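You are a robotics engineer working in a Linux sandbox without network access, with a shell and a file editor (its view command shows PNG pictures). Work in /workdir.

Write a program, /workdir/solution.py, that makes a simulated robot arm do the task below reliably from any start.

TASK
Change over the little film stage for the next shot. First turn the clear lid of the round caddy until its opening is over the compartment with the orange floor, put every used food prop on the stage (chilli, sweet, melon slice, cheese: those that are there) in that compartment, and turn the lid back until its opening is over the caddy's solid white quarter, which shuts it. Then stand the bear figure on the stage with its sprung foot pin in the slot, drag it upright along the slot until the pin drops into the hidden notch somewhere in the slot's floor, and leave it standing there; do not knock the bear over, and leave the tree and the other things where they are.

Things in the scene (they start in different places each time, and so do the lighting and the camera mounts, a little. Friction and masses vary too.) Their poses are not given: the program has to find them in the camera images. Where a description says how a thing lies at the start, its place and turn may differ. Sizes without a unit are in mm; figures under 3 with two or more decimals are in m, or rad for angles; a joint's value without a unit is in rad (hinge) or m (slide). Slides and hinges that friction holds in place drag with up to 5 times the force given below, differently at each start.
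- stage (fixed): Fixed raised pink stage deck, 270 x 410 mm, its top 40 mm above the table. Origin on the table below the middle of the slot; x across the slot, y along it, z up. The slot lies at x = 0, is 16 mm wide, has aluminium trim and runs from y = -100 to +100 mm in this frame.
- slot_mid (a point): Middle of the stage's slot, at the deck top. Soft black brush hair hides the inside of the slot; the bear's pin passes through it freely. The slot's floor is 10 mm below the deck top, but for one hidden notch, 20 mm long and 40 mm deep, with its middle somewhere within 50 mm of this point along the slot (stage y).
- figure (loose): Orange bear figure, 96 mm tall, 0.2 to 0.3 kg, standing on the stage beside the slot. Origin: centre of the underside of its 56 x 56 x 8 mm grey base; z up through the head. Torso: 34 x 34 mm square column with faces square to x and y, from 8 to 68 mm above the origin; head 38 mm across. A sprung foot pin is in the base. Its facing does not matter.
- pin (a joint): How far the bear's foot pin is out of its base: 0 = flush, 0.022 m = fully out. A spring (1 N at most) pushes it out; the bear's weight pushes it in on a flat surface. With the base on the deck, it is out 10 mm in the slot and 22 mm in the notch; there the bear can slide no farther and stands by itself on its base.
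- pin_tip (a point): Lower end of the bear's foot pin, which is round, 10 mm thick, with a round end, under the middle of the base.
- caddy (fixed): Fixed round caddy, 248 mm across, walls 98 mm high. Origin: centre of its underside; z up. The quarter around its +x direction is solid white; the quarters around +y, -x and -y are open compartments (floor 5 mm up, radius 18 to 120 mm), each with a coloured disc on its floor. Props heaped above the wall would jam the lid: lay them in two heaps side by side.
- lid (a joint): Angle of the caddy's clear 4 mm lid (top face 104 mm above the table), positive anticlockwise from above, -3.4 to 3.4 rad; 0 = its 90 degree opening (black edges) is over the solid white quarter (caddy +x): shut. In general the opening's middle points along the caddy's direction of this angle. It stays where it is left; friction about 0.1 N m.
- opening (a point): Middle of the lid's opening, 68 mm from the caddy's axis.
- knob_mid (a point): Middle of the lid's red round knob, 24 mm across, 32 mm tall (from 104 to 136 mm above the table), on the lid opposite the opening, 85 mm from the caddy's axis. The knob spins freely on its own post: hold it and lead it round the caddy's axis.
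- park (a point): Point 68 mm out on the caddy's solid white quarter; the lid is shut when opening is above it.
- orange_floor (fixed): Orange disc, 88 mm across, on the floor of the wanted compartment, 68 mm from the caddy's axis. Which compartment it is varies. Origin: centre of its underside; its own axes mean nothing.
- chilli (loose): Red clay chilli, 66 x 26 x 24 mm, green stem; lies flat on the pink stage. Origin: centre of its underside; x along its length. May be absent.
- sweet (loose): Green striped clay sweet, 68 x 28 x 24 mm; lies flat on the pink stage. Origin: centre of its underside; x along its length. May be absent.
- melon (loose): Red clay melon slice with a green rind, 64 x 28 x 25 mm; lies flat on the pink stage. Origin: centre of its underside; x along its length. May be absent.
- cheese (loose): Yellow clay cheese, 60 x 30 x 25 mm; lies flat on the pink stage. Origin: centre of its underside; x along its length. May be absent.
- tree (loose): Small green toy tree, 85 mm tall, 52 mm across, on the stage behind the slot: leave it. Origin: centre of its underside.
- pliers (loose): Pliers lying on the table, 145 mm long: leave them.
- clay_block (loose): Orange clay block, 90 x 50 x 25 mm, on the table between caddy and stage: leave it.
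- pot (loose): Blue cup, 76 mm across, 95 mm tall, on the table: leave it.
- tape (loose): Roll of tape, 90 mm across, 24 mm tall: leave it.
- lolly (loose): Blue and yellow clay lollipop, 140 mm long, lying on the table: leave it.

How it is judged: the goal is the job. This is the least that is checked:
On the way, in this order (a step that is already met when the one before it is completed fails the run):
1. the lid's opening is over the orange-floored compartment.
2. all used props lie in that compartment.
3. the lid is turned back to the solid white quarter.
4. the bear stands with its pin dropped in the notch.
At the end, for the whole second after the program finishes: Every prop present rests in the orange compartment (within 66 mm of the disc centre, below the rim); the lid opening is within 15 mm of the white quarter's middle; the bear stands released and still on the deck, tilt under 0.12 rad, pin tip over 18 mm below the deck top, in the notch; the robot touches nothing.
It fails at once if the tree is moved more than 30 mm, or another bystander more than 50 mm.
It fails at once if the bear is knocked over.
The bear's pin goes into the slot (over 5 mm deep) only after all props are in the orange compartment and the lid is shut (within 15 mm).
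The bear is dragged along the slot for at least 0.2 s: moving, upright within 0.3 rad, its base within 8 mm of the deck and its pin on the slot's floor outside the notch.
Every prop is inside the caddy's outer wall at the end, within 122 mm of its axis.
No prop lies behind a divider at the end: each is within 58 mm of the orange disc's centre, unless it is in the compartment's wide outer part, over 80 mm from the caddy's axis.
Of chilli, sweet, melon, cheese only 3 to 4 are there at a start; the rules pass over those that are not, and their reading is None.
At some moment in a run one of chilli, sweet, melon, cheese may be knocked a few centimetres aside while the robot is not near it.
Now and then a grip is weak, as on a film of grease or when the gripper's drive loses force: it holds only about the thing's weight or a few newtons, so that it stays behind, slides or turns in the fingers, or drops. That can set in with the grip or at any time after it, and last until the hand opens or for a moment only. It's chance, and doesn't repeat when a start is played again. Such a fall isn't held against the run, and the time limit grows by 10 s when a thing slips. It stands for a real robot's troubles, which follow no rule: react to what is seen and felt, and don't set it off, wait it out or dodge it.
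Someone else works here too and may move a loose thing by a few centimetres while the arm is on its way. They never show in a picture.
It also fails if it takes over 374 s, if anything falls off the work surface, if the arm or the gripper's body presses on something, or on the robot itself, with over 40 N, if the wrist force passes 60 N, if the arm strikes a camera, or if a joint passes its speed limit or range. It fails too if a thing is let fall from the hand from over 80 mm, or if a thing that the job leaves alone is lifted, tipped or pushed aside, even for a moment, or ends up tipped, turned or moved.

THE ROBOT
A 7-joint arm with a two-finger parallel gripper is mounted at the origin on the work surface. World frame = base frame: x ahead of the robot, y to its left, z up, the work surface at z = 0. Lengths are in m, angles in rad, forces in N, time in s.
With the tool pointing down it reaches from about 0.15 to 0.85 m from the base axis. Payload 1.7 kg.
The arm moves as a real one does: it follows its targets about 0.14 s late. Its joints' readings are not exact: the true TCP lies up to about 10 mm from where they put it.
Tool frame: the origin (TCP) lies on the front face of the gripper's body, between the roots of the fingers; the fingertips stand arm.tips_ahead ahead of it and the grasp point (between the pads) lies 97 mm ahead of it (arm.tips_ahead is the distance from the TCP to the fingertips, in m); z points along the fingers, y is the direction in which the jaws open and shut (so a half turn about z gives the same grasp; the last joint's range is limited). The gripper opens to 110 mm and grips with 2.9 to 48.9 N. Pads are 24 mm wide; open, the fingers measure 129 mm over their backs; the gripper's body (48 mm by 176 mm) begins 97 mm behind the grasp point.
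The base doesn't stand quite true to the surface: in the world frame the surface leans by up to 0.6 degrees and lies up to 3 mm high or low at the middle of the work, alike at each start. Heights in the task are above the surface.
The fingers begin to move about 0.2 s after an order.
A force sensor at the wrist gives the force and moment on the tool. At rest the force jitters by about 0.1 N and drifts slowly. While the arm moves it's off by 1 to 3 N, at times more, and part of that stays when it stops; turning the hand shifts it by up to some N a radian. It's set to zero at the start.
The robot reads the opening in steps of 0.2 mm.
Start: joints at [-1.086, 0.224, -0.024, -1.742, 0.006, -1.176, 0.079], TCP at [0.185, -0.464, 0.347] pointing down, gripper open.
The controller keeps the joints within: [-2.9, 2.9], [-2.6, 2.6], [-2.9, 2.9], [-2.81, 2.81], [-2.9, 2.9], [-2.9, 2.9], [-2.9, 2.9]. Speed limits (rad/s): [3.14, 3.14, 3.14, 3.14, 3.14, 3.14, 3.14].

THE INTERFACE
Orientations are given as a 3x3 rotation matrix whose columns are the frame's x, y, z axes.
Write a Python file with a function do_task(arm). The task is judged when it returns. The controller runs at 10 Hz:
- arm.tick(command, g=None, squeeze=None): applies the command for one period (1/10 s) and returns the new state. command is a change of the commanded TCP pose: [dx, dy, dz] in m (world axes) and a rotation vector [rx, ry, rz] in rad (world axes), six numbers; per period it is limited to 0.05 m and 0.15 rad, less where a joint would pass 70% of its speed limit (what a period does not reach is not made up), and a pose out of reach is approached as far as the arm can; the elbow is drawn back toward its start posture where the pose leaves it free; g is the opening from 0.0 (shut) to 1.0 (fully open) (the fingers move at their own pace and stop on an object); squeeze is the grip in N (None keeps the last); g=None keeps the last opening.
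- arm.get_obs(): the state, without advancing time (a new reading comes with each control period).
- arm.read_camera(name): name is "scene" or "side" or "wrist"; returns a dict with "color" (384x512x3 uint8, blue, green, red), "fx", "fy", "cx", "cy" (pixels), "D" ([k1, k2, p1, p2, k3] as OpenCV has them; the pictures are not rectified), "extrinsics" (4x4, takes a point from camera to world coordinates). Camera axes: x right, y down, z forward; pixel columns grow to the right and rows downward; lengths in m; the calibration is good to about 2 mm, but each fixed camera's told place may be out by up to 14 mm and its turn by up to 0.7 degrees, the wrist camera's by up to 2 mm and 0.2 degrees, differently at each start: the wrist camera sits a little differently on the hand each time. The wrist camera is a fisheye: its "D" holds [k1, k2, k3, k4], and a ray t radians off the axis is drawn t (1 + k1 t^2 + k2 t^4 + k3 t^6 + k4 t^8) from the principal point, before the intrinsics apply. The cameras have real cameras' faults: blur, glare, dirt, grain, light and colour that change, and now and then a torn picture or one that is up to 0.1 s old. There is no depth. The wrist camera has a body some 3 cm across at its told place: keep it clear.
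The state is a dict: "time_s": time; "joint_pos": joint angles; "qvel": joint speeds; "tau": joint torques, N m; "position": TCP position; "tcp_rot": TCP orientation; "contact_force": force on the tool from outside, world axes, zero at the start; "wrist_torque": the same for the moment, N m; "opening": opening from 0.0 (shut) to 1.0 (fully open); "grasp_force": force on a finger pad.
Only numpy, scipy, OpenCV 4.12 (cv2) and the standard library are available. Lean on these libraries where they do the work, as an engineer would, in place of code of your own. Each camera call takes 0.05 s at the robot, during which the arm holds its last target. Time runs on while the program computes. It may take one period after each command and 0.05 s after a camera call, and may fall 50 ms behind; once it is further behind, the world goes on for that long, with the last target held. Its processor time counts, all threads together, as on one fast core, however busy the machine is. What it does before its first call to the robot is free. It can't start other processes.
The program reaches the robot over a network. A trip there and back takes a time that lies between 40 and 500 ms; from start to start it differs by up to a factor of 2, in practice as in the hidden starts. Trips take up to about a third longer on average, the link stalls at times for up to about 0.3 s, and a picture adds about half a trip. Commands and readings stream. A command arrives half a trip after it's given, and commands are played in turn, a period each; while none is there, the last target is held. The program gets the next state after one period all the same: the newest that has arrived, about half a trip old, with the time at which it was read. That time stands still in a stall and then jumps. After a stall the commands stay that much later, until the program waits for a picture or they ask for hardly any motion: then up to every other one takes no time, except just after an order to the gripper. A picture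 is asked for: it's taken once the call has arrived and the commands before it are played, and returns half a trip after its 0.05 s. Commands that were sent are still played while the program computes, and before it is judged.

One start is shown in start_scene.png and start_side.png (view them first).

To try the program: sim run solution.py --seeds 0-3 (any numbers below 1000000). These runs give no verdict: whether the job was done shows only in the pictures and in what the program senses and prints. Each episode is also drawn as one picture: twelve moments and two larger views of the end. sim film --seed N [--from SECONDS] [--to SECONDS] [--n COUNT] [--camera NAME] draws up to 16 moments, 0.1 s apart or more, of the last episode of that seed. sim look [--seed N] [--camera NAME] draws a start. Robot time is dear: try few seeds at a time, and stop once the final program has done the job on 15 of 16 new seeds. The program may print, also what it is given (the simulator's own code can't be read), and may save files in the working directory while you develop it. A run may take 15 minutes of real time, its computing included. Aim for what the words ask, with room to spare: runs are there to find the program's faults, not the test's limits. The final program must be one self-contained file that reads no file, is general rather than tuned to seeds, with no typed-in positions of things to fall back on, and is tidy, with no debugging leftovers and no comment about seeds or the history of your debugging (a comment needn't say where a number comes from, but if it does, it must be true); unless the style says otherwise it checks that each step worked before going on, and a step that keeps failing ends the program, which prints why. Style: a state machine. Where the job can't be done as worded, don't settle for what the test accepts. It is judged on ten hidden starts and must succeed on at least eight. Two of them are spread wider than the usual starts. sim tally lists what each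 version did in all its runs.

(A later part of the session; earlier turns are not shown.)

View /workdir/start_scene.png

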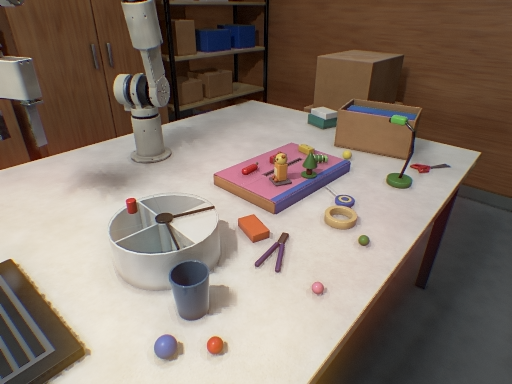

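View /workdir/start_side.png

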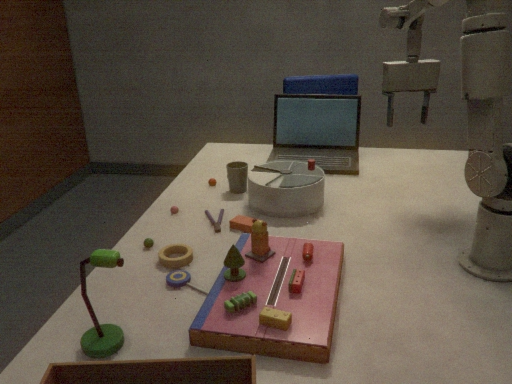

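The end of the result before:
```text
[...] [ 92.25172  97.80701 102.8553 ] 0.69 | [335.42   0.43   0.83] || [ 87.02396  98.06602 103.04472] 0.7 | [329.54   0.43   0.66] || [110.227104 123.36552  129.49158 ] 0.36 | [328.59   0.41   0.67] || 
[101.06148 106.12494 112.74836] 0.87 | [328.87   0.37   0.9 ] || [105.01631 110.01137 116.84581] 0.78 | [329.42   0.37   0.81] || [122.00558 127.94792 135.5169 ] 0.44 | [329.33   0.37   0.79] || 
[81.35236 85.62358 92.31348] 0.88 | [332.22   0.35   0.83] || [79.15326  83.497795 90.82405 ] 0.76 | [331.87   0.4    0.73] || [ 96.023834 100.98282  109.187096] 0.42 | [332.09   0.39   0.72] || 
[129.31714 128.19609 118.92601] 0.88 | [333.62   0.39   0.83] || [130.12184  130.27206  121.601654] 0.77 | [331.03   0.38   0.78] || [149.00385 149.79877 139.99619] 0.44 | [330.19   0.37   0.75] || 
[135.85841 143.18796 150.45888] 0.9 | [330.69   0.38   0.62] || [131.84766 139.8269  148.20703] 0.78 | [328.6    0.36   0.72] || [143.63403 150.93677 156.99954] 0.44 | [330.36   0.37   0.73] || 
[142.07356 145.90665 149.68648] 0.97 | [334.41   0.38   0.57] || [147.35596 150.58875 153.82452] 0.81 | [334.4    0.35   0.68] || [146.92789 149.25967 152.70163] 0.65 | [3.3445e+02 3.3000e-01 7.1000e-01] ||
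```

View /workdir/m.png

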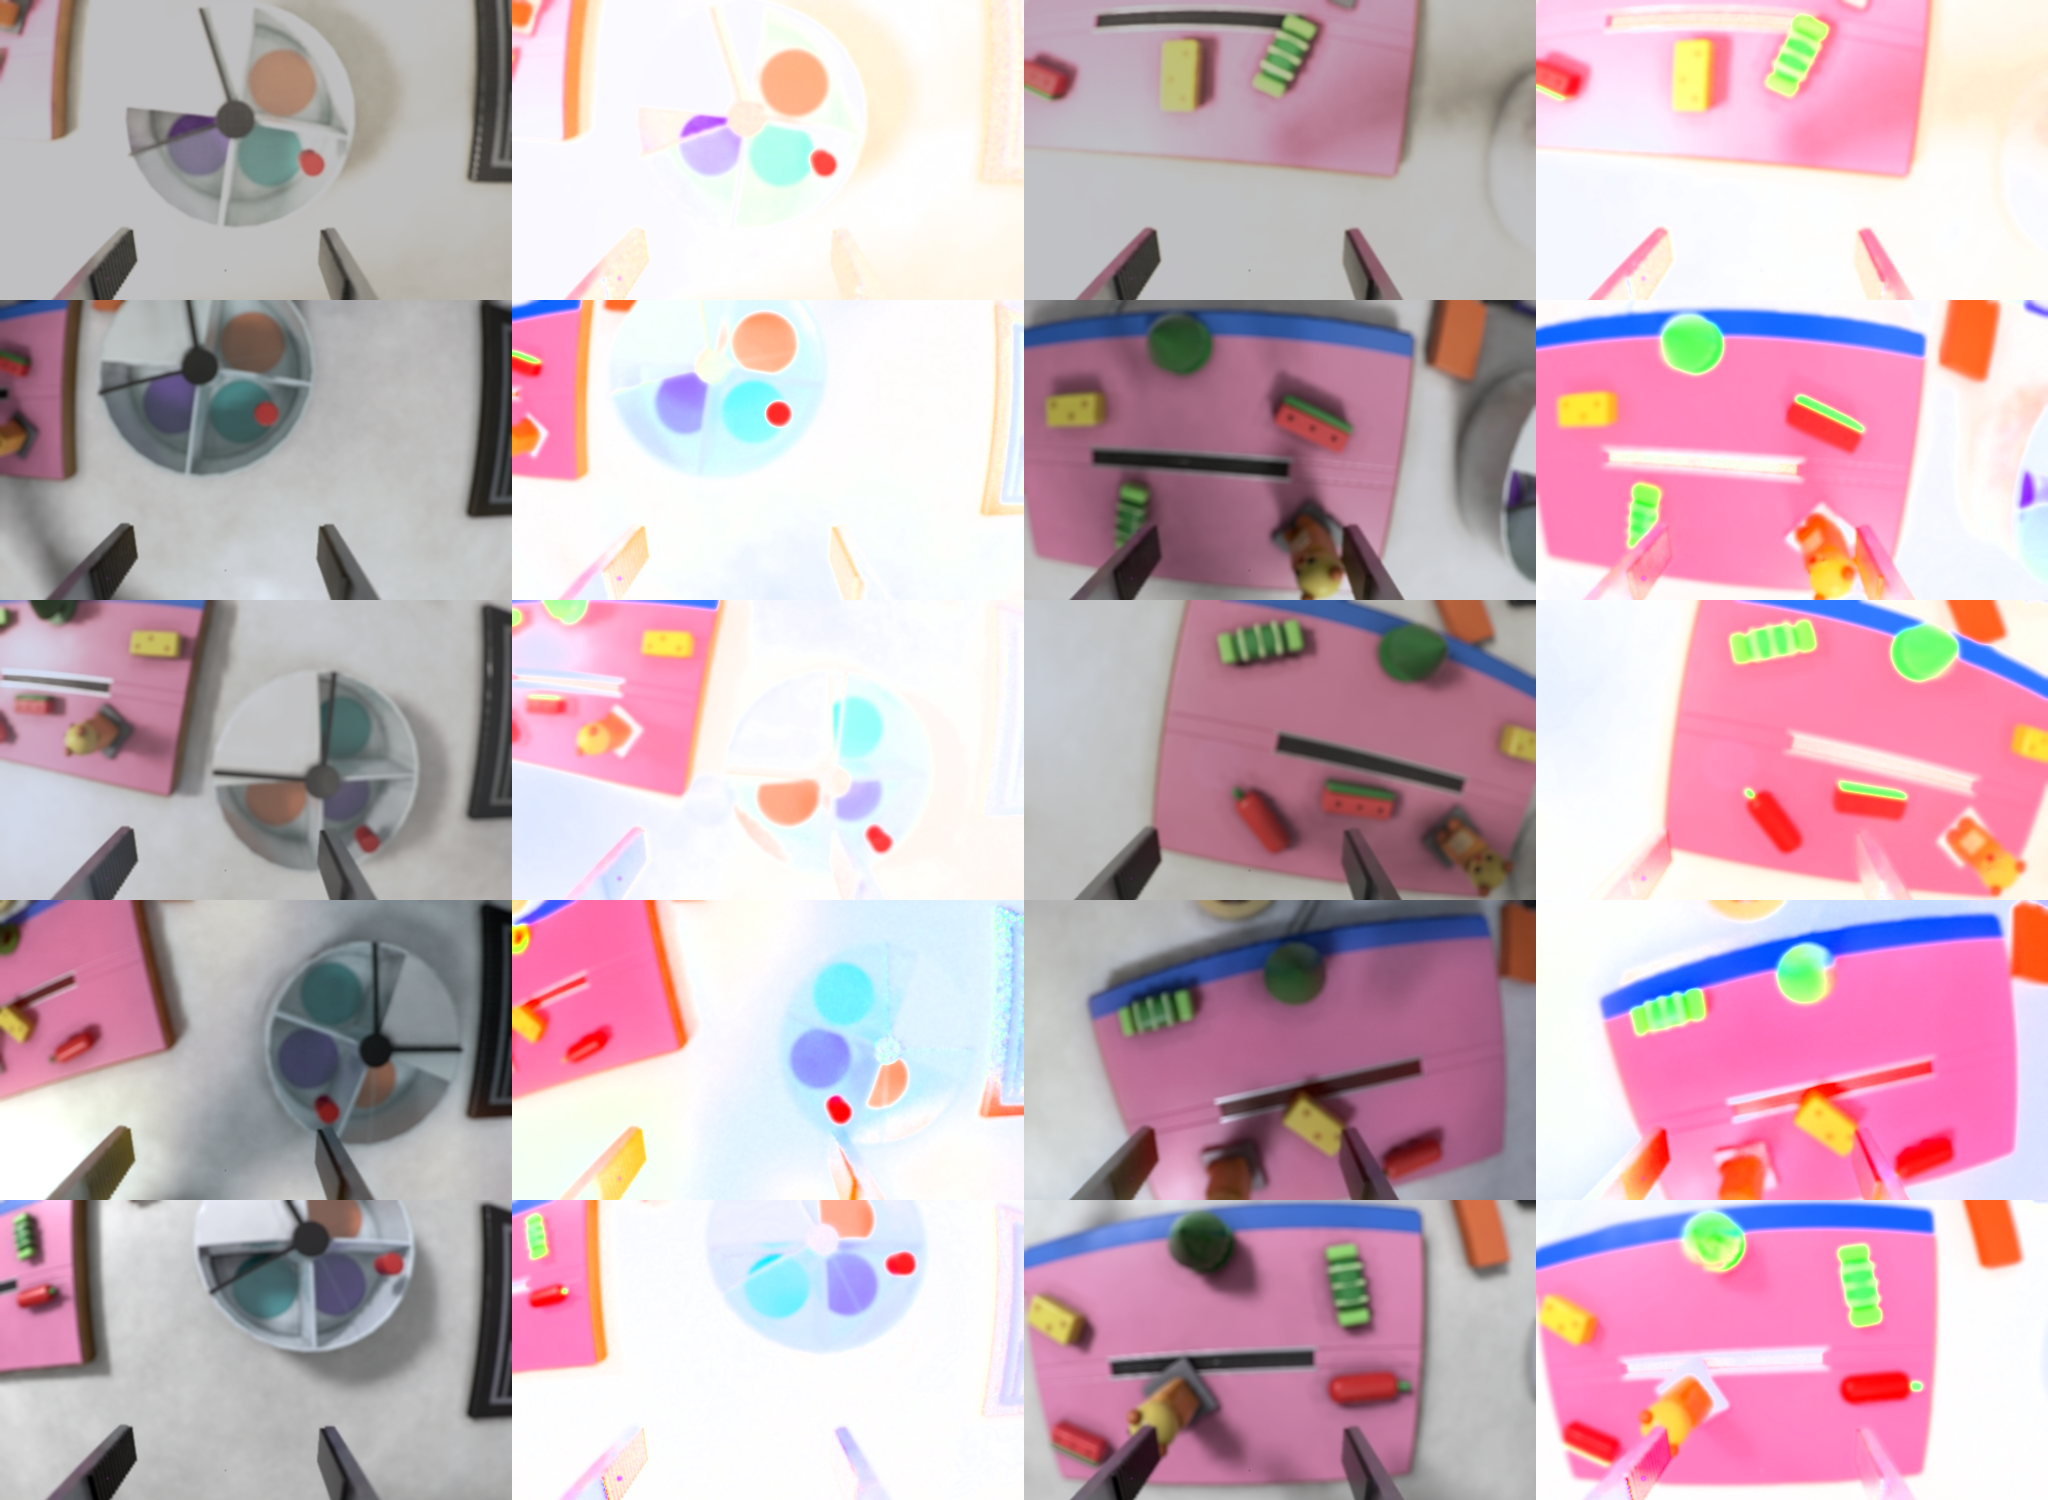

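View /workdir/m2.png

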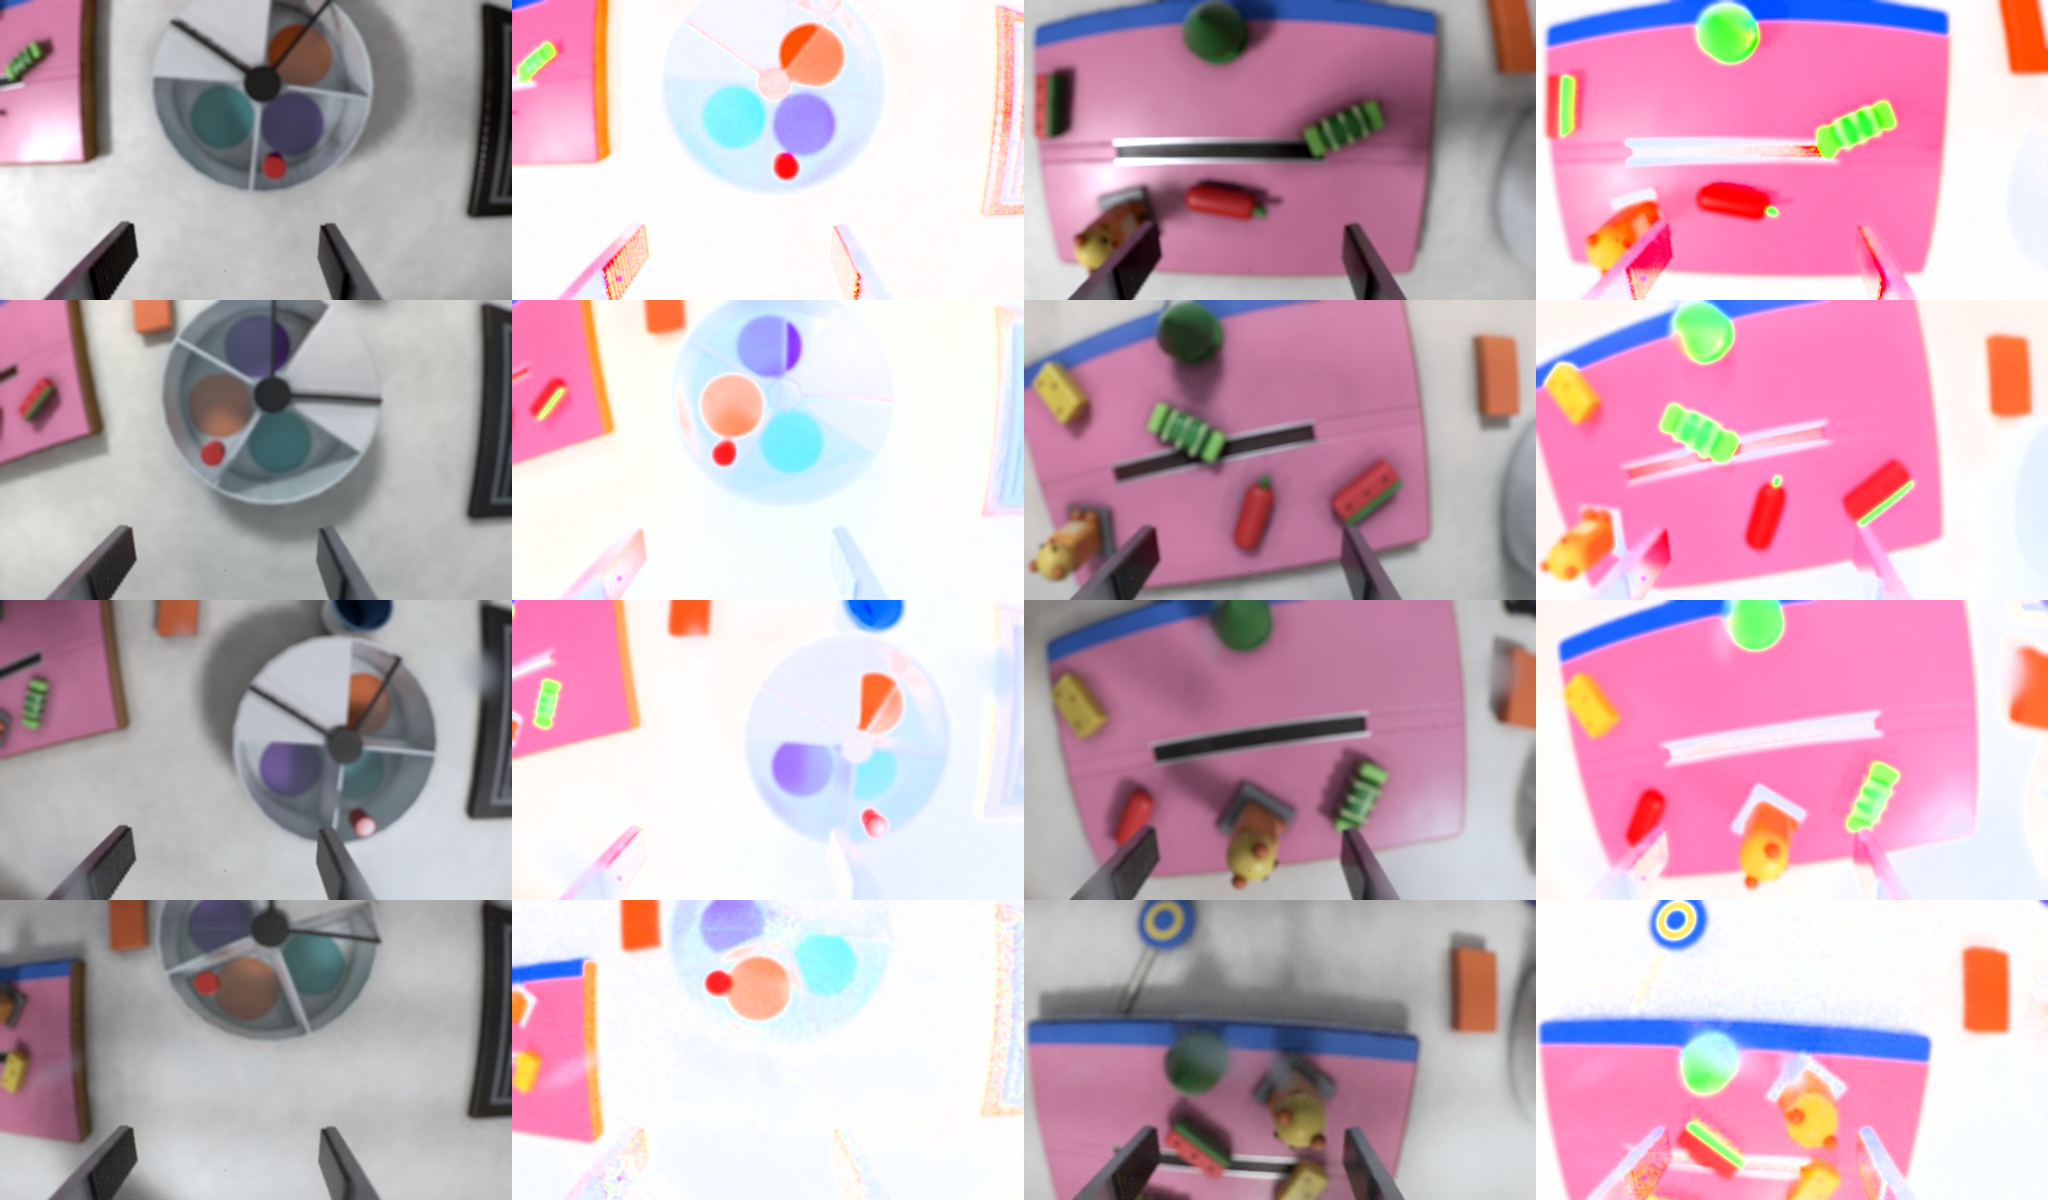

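```bash
cd /workdir; cat > p1.py <<'E'
"""Change over the film stage: clear the props into the caddy, then set the bear in the notch.

The job is a state machine (class Changeover).  Things are found with the wrist camera;
heights, the slot's walls and the notch are found by touch.  Lengths are in m, angles in rad.
"""
from collections import Counter
from dataclasses import dataclass, replace

import cv2
import numpy as np
from scipy.optimize import minimize
from scipy.spatial.transform import Rotation

cv2.setNumThreads(1)

# Sizes of the things.
DECK_TOP = 0.040
DECK_HALF = np.array([0.135, 0.205])
SLOT_HALF_WIDTH = 0.008
SLOT_HALF_LENGTH = 0.100
CADDY_RADIUS = 0.124
LID_TOP = 0.104
FLOOR_TOP = 0.006
HUB_RADIUS = 0.020
HUB_HEIGHT = 0.004
DISC_ORBIT = 0.068
DISC_RADIUS = 0.044
KNOB_ORBIT = 0.085
KNOB_RADIUS = 0.012
KNOB_HEIGHT = 0.032
PROP_HALF = np.array([0.032, 0.014])
PROP_HEIGHT = 0.025
BEAR_HEIGHT = 0.096
BASE_HALF = 0.028
TORSO_HALF = 0.017
HEAD_RADIUS = 0.019
TREE_RADIUS = 0.026
TREE_HEIGHT = 0.085

# Sizes of the hand.
MAX_GAP = 0.110
FINGER_THICKNESS = 0.0095
PAD_HALF = 0.012
BODY_HALF = np.array([0.024, 0.088])
CAMERA_AHEAD = np.array([0.085, -0.017])  # of the fingertips, in the hand's heading frame

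UP = np.array([0.0, 0.0, 1.0])


class Failure(Exception):
    """The job cannot go on."""


# ---------------------------------------------------------------------------- geometry

def wrap(angle, period=2 * np.pi):
    return (angle + period / 2) % period - period / 2


def unit(angle):
    return np.stack([np.cos(angle), np.sin(angle)], axis=-1)


def bearing(vector):
    return np.arctan2(vector[..., 1], vector[..., 0])


def at_height(xy, z):
    xy = np.asarray(xy, float)
    return np.concatenate([xy, np.full(xy.shape[:-1] + (1,), z)], axis=-1)


def circle(radius, count=24):
    return radius * unit(np.linspace(0, 2 * np.pi, count, endpoint=False))


def corners(half):
    return np.array([[1, 1], [-1, 1], [-1, -1], [1, -1]]) * half


def lattice(half, step):
    """Points that fill a rectangle about the origin, as rows (y) by columns (x)."""
    axes = [np.linspace(-h, h, 2 * int(round(h / step)) + 1) for h in np.broadcast_to(half, 2)]
    return np.stack(np.meshgrid(*axes), axis=-1)


def box_distance(points, half):
    """Signed distance from points to a rectangle about the origin."""
    excess = np.abs(points) - half
    return np.linalg.norm(np.maximum(excess, 0), axis=-1) + np.minimum(excess.max(axis=-1), 0)


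@dataclass
class Pose:
    """A place, a heading and the height of the surface that a thing stands on."""
    xy: np.ndarray
    yaw: float = 0.0
    z: float = 0.0

    def axes(self):
        return np.array([unit(self.yaw), unit(self.yaw + np.pi / 2)])

    def world(self, local):
        return self.xy + np.asarray(local) @ self.axes()

    def local(self, world):
        return (np.asarray(world) - self.xy) @ self.axes().T

    def solid(self, *levels):
        """World points of outlines given as (outline, height above the surface)."""
        return np.vstack([at_height(self.world(outline), self.z + up) for outline, up in levels])

    def distance(self, xy):
        return float(np.linalg.norm(self.xy - xy))


@dataclass
class Prop(Pose):
    colour: str = ""
    area: float = 0.0
    score: float = 0.0


def refine(score, pose, reach, turn):
    """The nearby pose with the highest score, and that score."""
    def moved(v):
        return replace(pose, xy=pose.xy + reach * v[:2], yaw=pose.yaw + turn * v[2])

    simplex = np.vstack([np.full(3, -0.25), np.eye(3) - 0.25])
    best = minimize(lambda v: -score(moved(v)), np.zeros(3), method="Nelder-Mead",
                    options=dict(initial_simplex=simplex, xatol=0.02, fatol=1.0, maxfev=150))
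    return moved(best.x), -best.fun


# ---------------------------------------------------------------------------- pictures

class View:
    """A white-balanced wrist picture with its camera model and colour classes."""

    def __init__(self, shot, hand, gap, finger_length, white):
        self.matrix = np.array([[shot["fx"], 0, shot["cx"]], [0, shot["fy"], shot["cy"]], [0, 0, 1]])
        self.distortion = np.asarray(shot["D"], float)
        self.rotation, self.origin = shot["extrinsics"][:3, :3], shot["extrinsics"][:3, 3]
        image = cv2.GaussianBlur(shot["color"].astype(np.float32), (0, 0), 0.8) + 1
        self.shape = image.shape[:2]
        self.clear = 1 - self._hand_mask(hand, gap, finger_length)
        self.white = self._balance(image, white)
        image = (image / self.white).astype(np.float32)
        self.grey = image.mean(axis=2)
        self.tint = image / self.grey[..., None]
        self._classify(image)

    def _hand_mask(self, hand, gap, length):
        parts = []
        for side in (-1, 1):
            finger = corners([PAD_HALF, FINGER_THICKNESS / 2]) + [0, side * (gap + FINGER_THICKNESS) / 2]
            parts.append(hand.solid(*[(finger, up) for up in np.linspace(0, length, 5)]))
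        mask = self.silhouette(parts, grow=3)
        edge = np.linspace([BODY_HALF[0], BODY_HALF[1]], [BODY_HALF[0], -BODY_HALF[1]], 9)
        mask[int(self.project(hand.solid((edge, length - 0.012)))[:, 1].min()):] = 1
        return mask

    def _balance(self, image, white):
        """Colour of the table, or the last one known if too little of it shows."""
        pixels = image[::4, ::4][self.clear[::4, ::4] > 0]
        pixels = pixels[pixels.sum(axis=1) > np.percentile(pixels.sum(axis=1), 30)]
        for tolerance in (0.25, 0.12, 0.08) if white is None else (0.12, 0.08):
            scaled = pixels if white is None else pixels / white
            neutral = np.ptp(scaled, axis=1) < tolerance * scaled.max(axis=1)
            if white is None or neutral.mean() > 0.25:
                white = np.median(pixels[neutral], axis=0)
        return white

    def _classify(self, image):
        hue, saturation, value = cv2.split(cv2.cvtColor(image, cv2.COLOR_BGR2HSV))
        hue = np.where(hue > 280, hue - 360, hue)
        rosy = (hue < -12) & (saturation > 0.2) & (self.clear > 0)
        red_from = max(np.median(hue[rosy]) / 2 + 2, -12) if rosy.sum() > 2000 else -12

        def band(low, high, least, chroma=0.07):
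            inside = (hue >= low) & (hue < high) & (saturation > least) & (saturation * value > chroma)
            return inside.astype(np.float32) * self.clear

        self.pink = band(-70, red_from, 0.12)
        self.red = band(red_from, 11, 0.3, 0.15)
        self.orange = band(11, 36, 0.25)
        self.yellow = band(36, 70, 0.25, 0.12)
        self.green = band(70, 165, 0.14, 0.04)
        self.blue = band(200, 250, 0.35)
        self.neutral = (saturation < 0.2).astype(np.float32) * self.clear
        self.coloured = band(-80, 280, 0.35)

    def project(self, points):
        local = (np.reshape(points, (-1, 1, 3)) - self.origin) @ self.rotation
        local[..., 2] = np.maximum(local[..., 2], 1e-3)
        pixels = cv2.fisheye.distortPoints(local[..., :2] / local[..., 2:], self.matrix, self.distortion)
        return pixels.reshape(np.shape(points)[:-1] + (2,))

    def lift(self, pixels, z):
        """Where the rays through the pixels meet the level plane at height z."""
        flat = cv2.fisheye.undistortPoints(np.reshape(pixels, (-1, 1, 2)).astype(float),
                                           self.matrix, self.distortion)
        rays = at_height(flat[:, 0], 1.0) @ self.rotation.T
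        return self.origin[:2] + rays[:, :2] * (z - self.origin[2]) / np.minimum(rays[:, 2:], -0.05)

    def sample(self, xy, z, *layers):
        """The layers' values at a 2-D array of places on the plane at height z; 0 off the picture."""
        pixels = self.project(at_height(xy, z)).astype(np.float32)
        return [cv2.remap(layer, pixels, None, cv2.INTER_LINEAR) for layer in layers]

    def silhouette(self, parts, grow=0):
        """Mask of convex parts, each given by world points."""
        mask = np.zeros(self.shape, np.uint8)
        for part in parts:
            hull = cv2.convexHull((self.project(part) * 16).astype(np.int32))
            cv2.fillConvexPoly(mask, hull, 255, cv2.LINE_AA, 4)
        if grow:
            mask = cv2.dilate(mask, cv2.getStructuringElement(cv2.MORPH_ELLIPSE, (2 * grow + 1,) * 2))
        return mask.astype(np.float32) / 255


def ring_mean(chart, step, outer, inner=-1.0):
    """Mean of a top-down chart over a disc or ring about each cell."""
    radius = np.linalg.norm(lattice(np.ceil(outer / step) * step, step), axis=-1)
    kernel = ((radius <= outer) & (radius > inner)).astype(np.float32)
    return cv2.filter2D(chart, -1, kernel / kernel.sum(), borderType=cv2.BORDER_CONSTANT)


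def peak(chart):
    return np.unravel_index(np.argmax(chart), chart.shape)


# ---------------------------------------------------------------------------- the caddy

def find_lid(view, around, reach):
    """The lid's pose (axis, direction of the opening, top face) near a place, or None."""
    step = 0.003
    places = around.xy + lattice(reach + 0.04, step)
    shade = np.log(view.grey)
    chart, seen = view.sample(places, around.z + HUB_HEIGHT, shade * view.clear, view.clear)
    rim_seen = ring_mean(seen, step, 0.036, 0.025)
    rim = ring_mean(chart, step, 0.036, 0.025) / np.maximum(rim_seen, 0.1)
    hubs = (rim - ring_mean(chart, step, 0.017)) * (rim_seen > 0.8)
    best, best_score = None, 0.0
    for _ in range(3 if reach < 0.1 else 12):
        xy = places[peak(hubs)]
        hubs[np.linalg.norm(places - xy, axis=-1) < 0.04] = 0
        lid = Pose(centre_hub(view, shade, Pose(xy, 0.0, around.z)), 0.0, around.z)
        lid.yaw, score = lid_direction(view, shade, lid)
        if score > best_score:
            best, best_score = lid, score
    return best if best_score > 0.2 else None


def centre_hub(view, shade, lid):
    rings = np.array([circle(HUB_RADIUS + offset, 36) for offset in (-0.003, -0.001, 0.001, 0.003)])

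    def contrast(pose):
        values, = view.sample(pose.xy + rings, lid.z + HUB_HEIGHT, shade)
        return np.sqrt(np.maximum(values[2:].mean(axis=0) - values[:2].mean(axis=0), 0) + 0.01).mean()

    return refine(contrast, lid, 0.004, 0.0)[0].xy


def lid_direction(view, shade, lid):
    """Direction of the opening, from its two black edges and the knob opposite; and a score."""
    count = 720
    angles = np.linspace(0, 2 * np.pi, count, endpoint=False)
    spokes = lid.xy + np.linspace(0.035, 0.115, 17)[:, None, None] * unit(angles)
    across = 0.007 * unit(angles + np.pi / 2)
    middle, seen = view.sample(spokes, lid.z, shade, view.clear)
    left, right = (view.sample(spokes + side * across, lid.z, shade)[0] for side in (-1, 1))
    depth = np.clip(np.minimum(left, right) - middle, 0, None) * (seen > 0.99)
    edges = np.sqrt(depth.sum(axis=0) / np.maximum((seen > 0.99).sum(axis=0), 5))
    spots = lid.xy - KNOB_ORBIT * unit(angles) + circle(0.008, 8)[:, None]
    red, seen = view.sample(spots, lid.z + KNOB_HEIGHT / 2, view.red, view.clear)
    knob = (red + 0.5 * (1 - seen)).mean(axis=0)
    pair = np.roll(edges, count // 8) * np.roll(edges, -count // 8)
    pair = np.mean([np.roll(pair, shift) for shift in range(-2, 3)], axis=0)
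    near = np.abs(wrap(angles - angles[np.argmax(pair * (0.2 + knob))])) < 0.06
    best = np.argmax(pair * near)
    return wrap(angles[best]), np.sqrt(pair[best]) * min(1.0, 0.3 + 2 * knob[best])


def find_compartments(view, lid):
    """Directions of the white quarter and of the orange compartment, or None."""
    floor = lid.z - LID_TOP + FLOOR_TOP
    quarters = np.array([1, 2, 3]) * np.pi / 2
    discs = DISC_ORBIT * unit(quarters)[:, None]

    def contrast(pose, width):
        (inner, seen), (outer, also) = (
            view.sample(pose.world(discs + circle(DISC_RADIUS + offset, 48)), floor, view.tint, view.clear)
            for offset in (-width, width))
        return (np.minimum(np.linalg.norm(inner - outer, axis=-1), 0.25) * seen * also).mean()

    caddy = max((Pose(lid.xy, yaw) for yaw in np.linspace(-np.pi, np.pi, 120)),
                key=lambda pose: contrast(pose, 0.008))
    for width in (0.005, 0.0025):
        caddy, score = refine(lambda pose: contrast(pose, width), caddy, 0.003, 0.04)
    orange = view.sample(caddy.world(discs + circle(0.025)), floor, view.orange)[0].mean(axis=1)
    second, first = np.sort(orange)[-2:]
    if score < 0.05 or first < 0.4 or second > first / 2:
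        return None
    return caddy.yaw, wrap(caddy.yaw + quarters[np.argmax(orange)])


def knob_pose(lid):
    return Pose(lid.world([-KNOB_ORBIT, 0]), lid.yaw, lid.z)


def knob_parts(lid):
    return [knob_pose(lid).solid((circle(KNOB_RADIUS), 0), (circle(KNOB_RADIUS), KNOB_HEIGHT))]


# ---------------------------------------------------------------------------- the stage

def find_stage(view, z):
    """The deck's rough pose from its outline, or None."""
    count, labels, stats, _ = cv2.connectedComponentsWithStats(
        cv2.morphologyEx(view.pink.astype(np.uint8), cv2.MORPH_OPEN, np.ones((3, 3))))
    if count < 2:
        return None
    rows, columns = np.nonzero(labels == 1 + np.argmax(stats[1:, cv2.CC_STAT_AREA]))
    outline = view.lift(np.c_[columns, rows][::5], z).astype(np.float32)
    centre, size, degrees = cv2.minAreaRect(outline)
    if size[0] * size[1] < DECK_HALF.prod():
        return None
    yaw = np.radians(degrees) + (np.pi / 2 if size[0] > size[1] else 0)
    return Pose(np.array(centre), wrap(yaw, np.pi), z)


def fit_stage(view, stage):
    """The deck's pose from its four edges, or None if they do not fit."""
    outline = corners(DECK_HALF)
    edges = np.array([np.linspace(a, b, 42)[1:-1] for a, b in zip(outline, np.roll(outline, -1, axis=0))])
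    outward = unit(np.pi / 2 * np.arange(1, 5))[:, None]
    deck = cv2.GaussianBlur(view.pink + view.blue, (0, 0), 1.5)

    def contrast(pose, widths):
        return np.mean([view.sample(pose.world(edges - width * outward), pose.z, deck)[0]
                        - view.sample(pose.world(edges + width * outward), pose.z, deck)[0]
                        for width in widths])

    stage, _ = refine(lambda pose: contrast(pose, (0.006, 0.014, 0.022, 0.03)), stage, 0.015, 0.05)
    stage, _ = refine(lambda pose: contrast(pose, (0.002, 0.004, 0.006, 0.009)), stage, 0.004, 0.015)
    return stage if contrast(stage, (0.010,)) > 0.6 else None


def slot_offset(view, stage, hidden):
    """How far the dark slot lies from the stage's y axis, or None if it does not show."""
    step = 0.0005
    across, along = np.arange(-0.03, 0.03, step), np.linspace(-0.09, 0.09, 37)
    grey, seen = view.sample(stage.world(np.stack(np.meshgrid(across, along), axis=-1)),
                             stage.z, view.grey, view.clear * (1 - hidden))
    whole = seen.min(axis=1) > 0.99
    if whole.sum() < 4:
        return None
    profile = np.log(np.median(grey[whole], axis=0))
    offsets = np.abs(np.arange(-0.012, 0.012 + step / 2, step))
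    kernel = np.sign(offsets - SLOT_HALF_WIDTH) * (offsets > 0.004)
    contrast = np.correlate(profile, kernel - kernel.mean(), "valid") / np.abs(kernel).sum()
    return across[np.argmax(contrast) + len(kernel) // 2] if contrast.max() > 0.1 else None


def tree_parts(tree):
    return [tree.solid((circle(TREE_RADIUS), 0), (circle(TREE_RADIUS), 0.03), (circle(0.003), TREE_HEIGHT))]


def find_tree(view, places, z, step):
    green, seen = view.sample(places, z + 0.02, view.green, view.clear)
    filled = ring_mean(green, step, 0.023) / np.maximum(ring_mean(seen, step, 0.023), 0.8)
    best = peak(filled + 0.5 * ring_mean(green, step, 0.028))
    return Pose(places[best], 0.0, z) if filled[best] > 0.8 else None


def bear_parts(bear):
    """Base, torso and head."""
    base, torso = corners(BASE_HALF), corners(TORSO_HALF)
    head = [(circle(HEAD_RADIUS * np.cos(angle), 12), BEAR_HEIGHT - HEAD_RADIUS * (1 - np.sin(angle)))
            for angle in np.linspace(-1.2, 1.2, 5)]
    return [bear.solid((base, 0), (base, 0.008)), bear.solid((torso, 0.008), (torso, 0.068)),
            bear.solid(*head)]


def find_bear(view, places, z, step):
    """The upright bear among the places, or None."""
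    warm = view.orange + view.yellow
    head, = view.sample(places, z + BEAR_HEIGHT - HEAD_RADIUS, warm)
    torso, orange = view.sample(places, z + 0.04, warm, view.orange)
    base, = view.sample(places, z + 0.008, warm + view.neutral)
    score = (ring_mean(head, step, HEAD_RADIUS) * ring_mean(torso, step, TORSO_HALF)
             * ring_mean(base, step, BASE_HALF, 0.02) * np.minimum(ring_mean(orange, step, 0.025), 0.15))
    if score.max() < 0.03:
        return None
    return fit_bear(view, Pose(places[peak(score)], 0.0, z), np.linspace(0, np.pi / 2, 6, endpoint=False))


def fit_bear(view, bear, turns=(0.0,)):
    """Fit the bear's outline to the picture; None if the match is poor."""
    body = cv2.GaussianBlur(2 * (view.orange + view.yellow + view.red / 2) - view.clear, (0, 0), 1.0)
    plate = cv2.GaussianBlur(view.neutral - view.pink - view.blue, (0, 0), 1.0)

    def match(pose):
        base, *upper = bear_parts(pose)
        front = view.silhouette(upper)
        return float(np.vdot(front, body) + np.vdot(view.silhouette([base]) * (1 - front), plate))

    bear, _ = refine(match, max((replace(bear, yaw=bear.yaw + turn) for turn in turns), key=match), 0.005, 0.2)
    if len(turns) > 1:
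        bear, _ = refine(match, max((replace(bear, yaw=bear.yaw + turn) for turn in turns), key=match), 0.003, 0.15)
    shape = view.silhouette(bear_parts(bear))
    seen = np.vdot(shape, view.clear)
    return bear if seen > 0.35 * shape.sum() and match(bear) > 0.45 * seen else None


def find_props(view, around, half, mask):
    """The props on a level surface, in a rectangle about a pose; mask says which pixels count."""
    step = 0.002
    local = lattice(np.round(np.asarray(half) / step) * step, step)
    places = around.world(local)
    charts = dict(zip(("red", "yellow", "green"), view.sample(
        places, around.z + PROP_HEIGHT / 2, view.red * mask, view.yellow * mask, view.green * mask)))
    clay = sum(charts.values())
    patch = lattice(0.042, step)
    turns = np.linspace(0, np.pi, 12, endpoint=False)
    scores = []
    for turn in turns:
        outside = box_distance(Pose(np.zeros(2), turn).local(patch), PROP_HALF)
        core, border = outside < -0.002, (outside > 0.003) & (outside < 0.008)
        kernel = core / core.sum() - 0.6 * border / border.sum()
        scores.append(cv2.filter2D(clay, -1, kernel.astype(np.float32), borderType=cv2.BORDER_CONSTANT))
    scores = np.array(scores)
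    props = []
    while scores.max() > 0.45:
        index = peak(scores)
        prop = Prop(places[index[1:]], around.yaw + turns[index[0]], around.z, score=scores[index])
        for _ in range(3):
            own = (box_distance(prop.local(places), PROP_HALF) < 0.008) & (clay > 0.5)
            prop.xy = places[own].mean(axis=0)
            prop.yaw = bearing(np.linalg.eigh(np.cov(places[own].T))[1][:, 1])
        prop.area = own.sum() * step ** 2
        shares = {colour: chart[own].sum() for colour, chart in charts.items()}
        shares["red"] *= 2  # the melon's rind can be the larger part of what shows
        prop.colour = max(shares, key=shares.get)
        props.append(prop)
        scores[:, box_distance(prop.local(places), PROP_HALF) < 0.008] = 0
        scores[:, index[1], index[2]] = 0
    return props
E
cat > t2.py <<'E'
import pickle,glob,time
from p1 import *
np.set_printoptions(precision=4,suppress=True,linewidth=150)
def mk(c,s,w):
    R=s['tcp_rot'];return View(c,Pose(s['position'][:2],np.arctan2(R[1,0],R[0,0]),s['position'][2]-.1087),s['opening']*.11,.1087,w)
def draw(im,v,parts,col):
    for p in parts: cv2.polylines(im,[cv2.convexHull((v.project(p)*2+.5).astype(np.int32))],True,col,1)
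rows=[]
for f in sorted(glob.glob('d/ex1*'))+sorted(glob.glob('d/ex2*')):
  o=pickle.load(open(f,'rb'));w=None;r=[];print(f)
  stage=None
  for k,(n,c,s) in enumerate([o[3],o[4],o[6],o[7]] if 'ex1' in f else o[2:]):
    t=time.process_time();v=mk(c,s,w);w=v.white;t0=time.process_time()-t
    im=cv2.resize(np.clip(c['color']/w*190,0,255).astype(np.uint8),None,fx=2,fy=2)
    im[cv2.resize(v.clear,None,fx=2,fy=2)<.5]//=2
    if k<2:
        lid=find_lid(v,Pose(v.origin[:2]-[.05,0],0,.104),.45)
        if lid is not None:
            cp=find_compartments(v,lid);print(' lid',lid,lid_direction(v,np.log(v.grey),lid)[1],cp,t0,time.process_time()-t)
            draw(im,v,knob_parts(lid)+[lid.solid((circle(HUB_RADIUS),HUB_HEIGHT)),lid.solid((circle(.124),-.006)),lid.solid((np.r_[[[0,0]],.124*unit(np.array([-1,1])*np.pi/4)],0))],(0,255,0))
            if cp:
                draw(im,v,[Pose(lid.xy,cp[0]+q*np.pi/2,.006).solid((circle(.044)+[.068,0],0)) for q in (1,2,3)],(255,255,0))
        else: print(' no lid')
    if k>=1:
        t=time.process_time()
        st=find_stage(v,.04); s2=st and fit_stage(v,st); print(' stage',s2,time.process_time()-t)
        stage=s2 or stage
        if stage:
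            draw(im,v,[stage.solid((corners(DECK_HALF),0)),stage.solid((corners([.008,.1]),0))],(0,255,0))
            pl=stage.world(lattice(DECK_HALF+.02,.0025))
            tr=find_tree(v,pl,.04,.0025);b=find_bear(v,pl,.04,.0025)
            parts=(tree_parts(tr) if tr else [])+(bear_parts(b) if b else [])
            draw(im,v,parts,(255,255,0));hid=v.silhouette(parts,3)
            print('   tree',tr and stage.local(tr.xy),'bear',b and (stage.local(b.xy),wrap(b.yaw,np.pi/2)),'slot',slot_offset(v,stage,hid))
            ps=find_props(v,stage,DECK_HALF+.01,1-hid)
            print('   ',[(p.colour,round(p.area*1e6),round(float(p.score),2)) for p in ps],time.process_time()-t)
            draw(im,v,[p.solid((corners(PROP_HALF),.0125)) for p in ps],(255,0,0))
    r.append(cv2.resize(im[:680],None,fx=.65,fy=.65,interpolation=cv2.INTER_AREA))
  rows.append(np.hstack([r[0],r[2],r[3]]))
cv2.imwrite('m.png',np.vstack(rows[:5]));cv2.imwrite('m2.png',np.vstack(rows[5:]))
E
python3 t2.py
```

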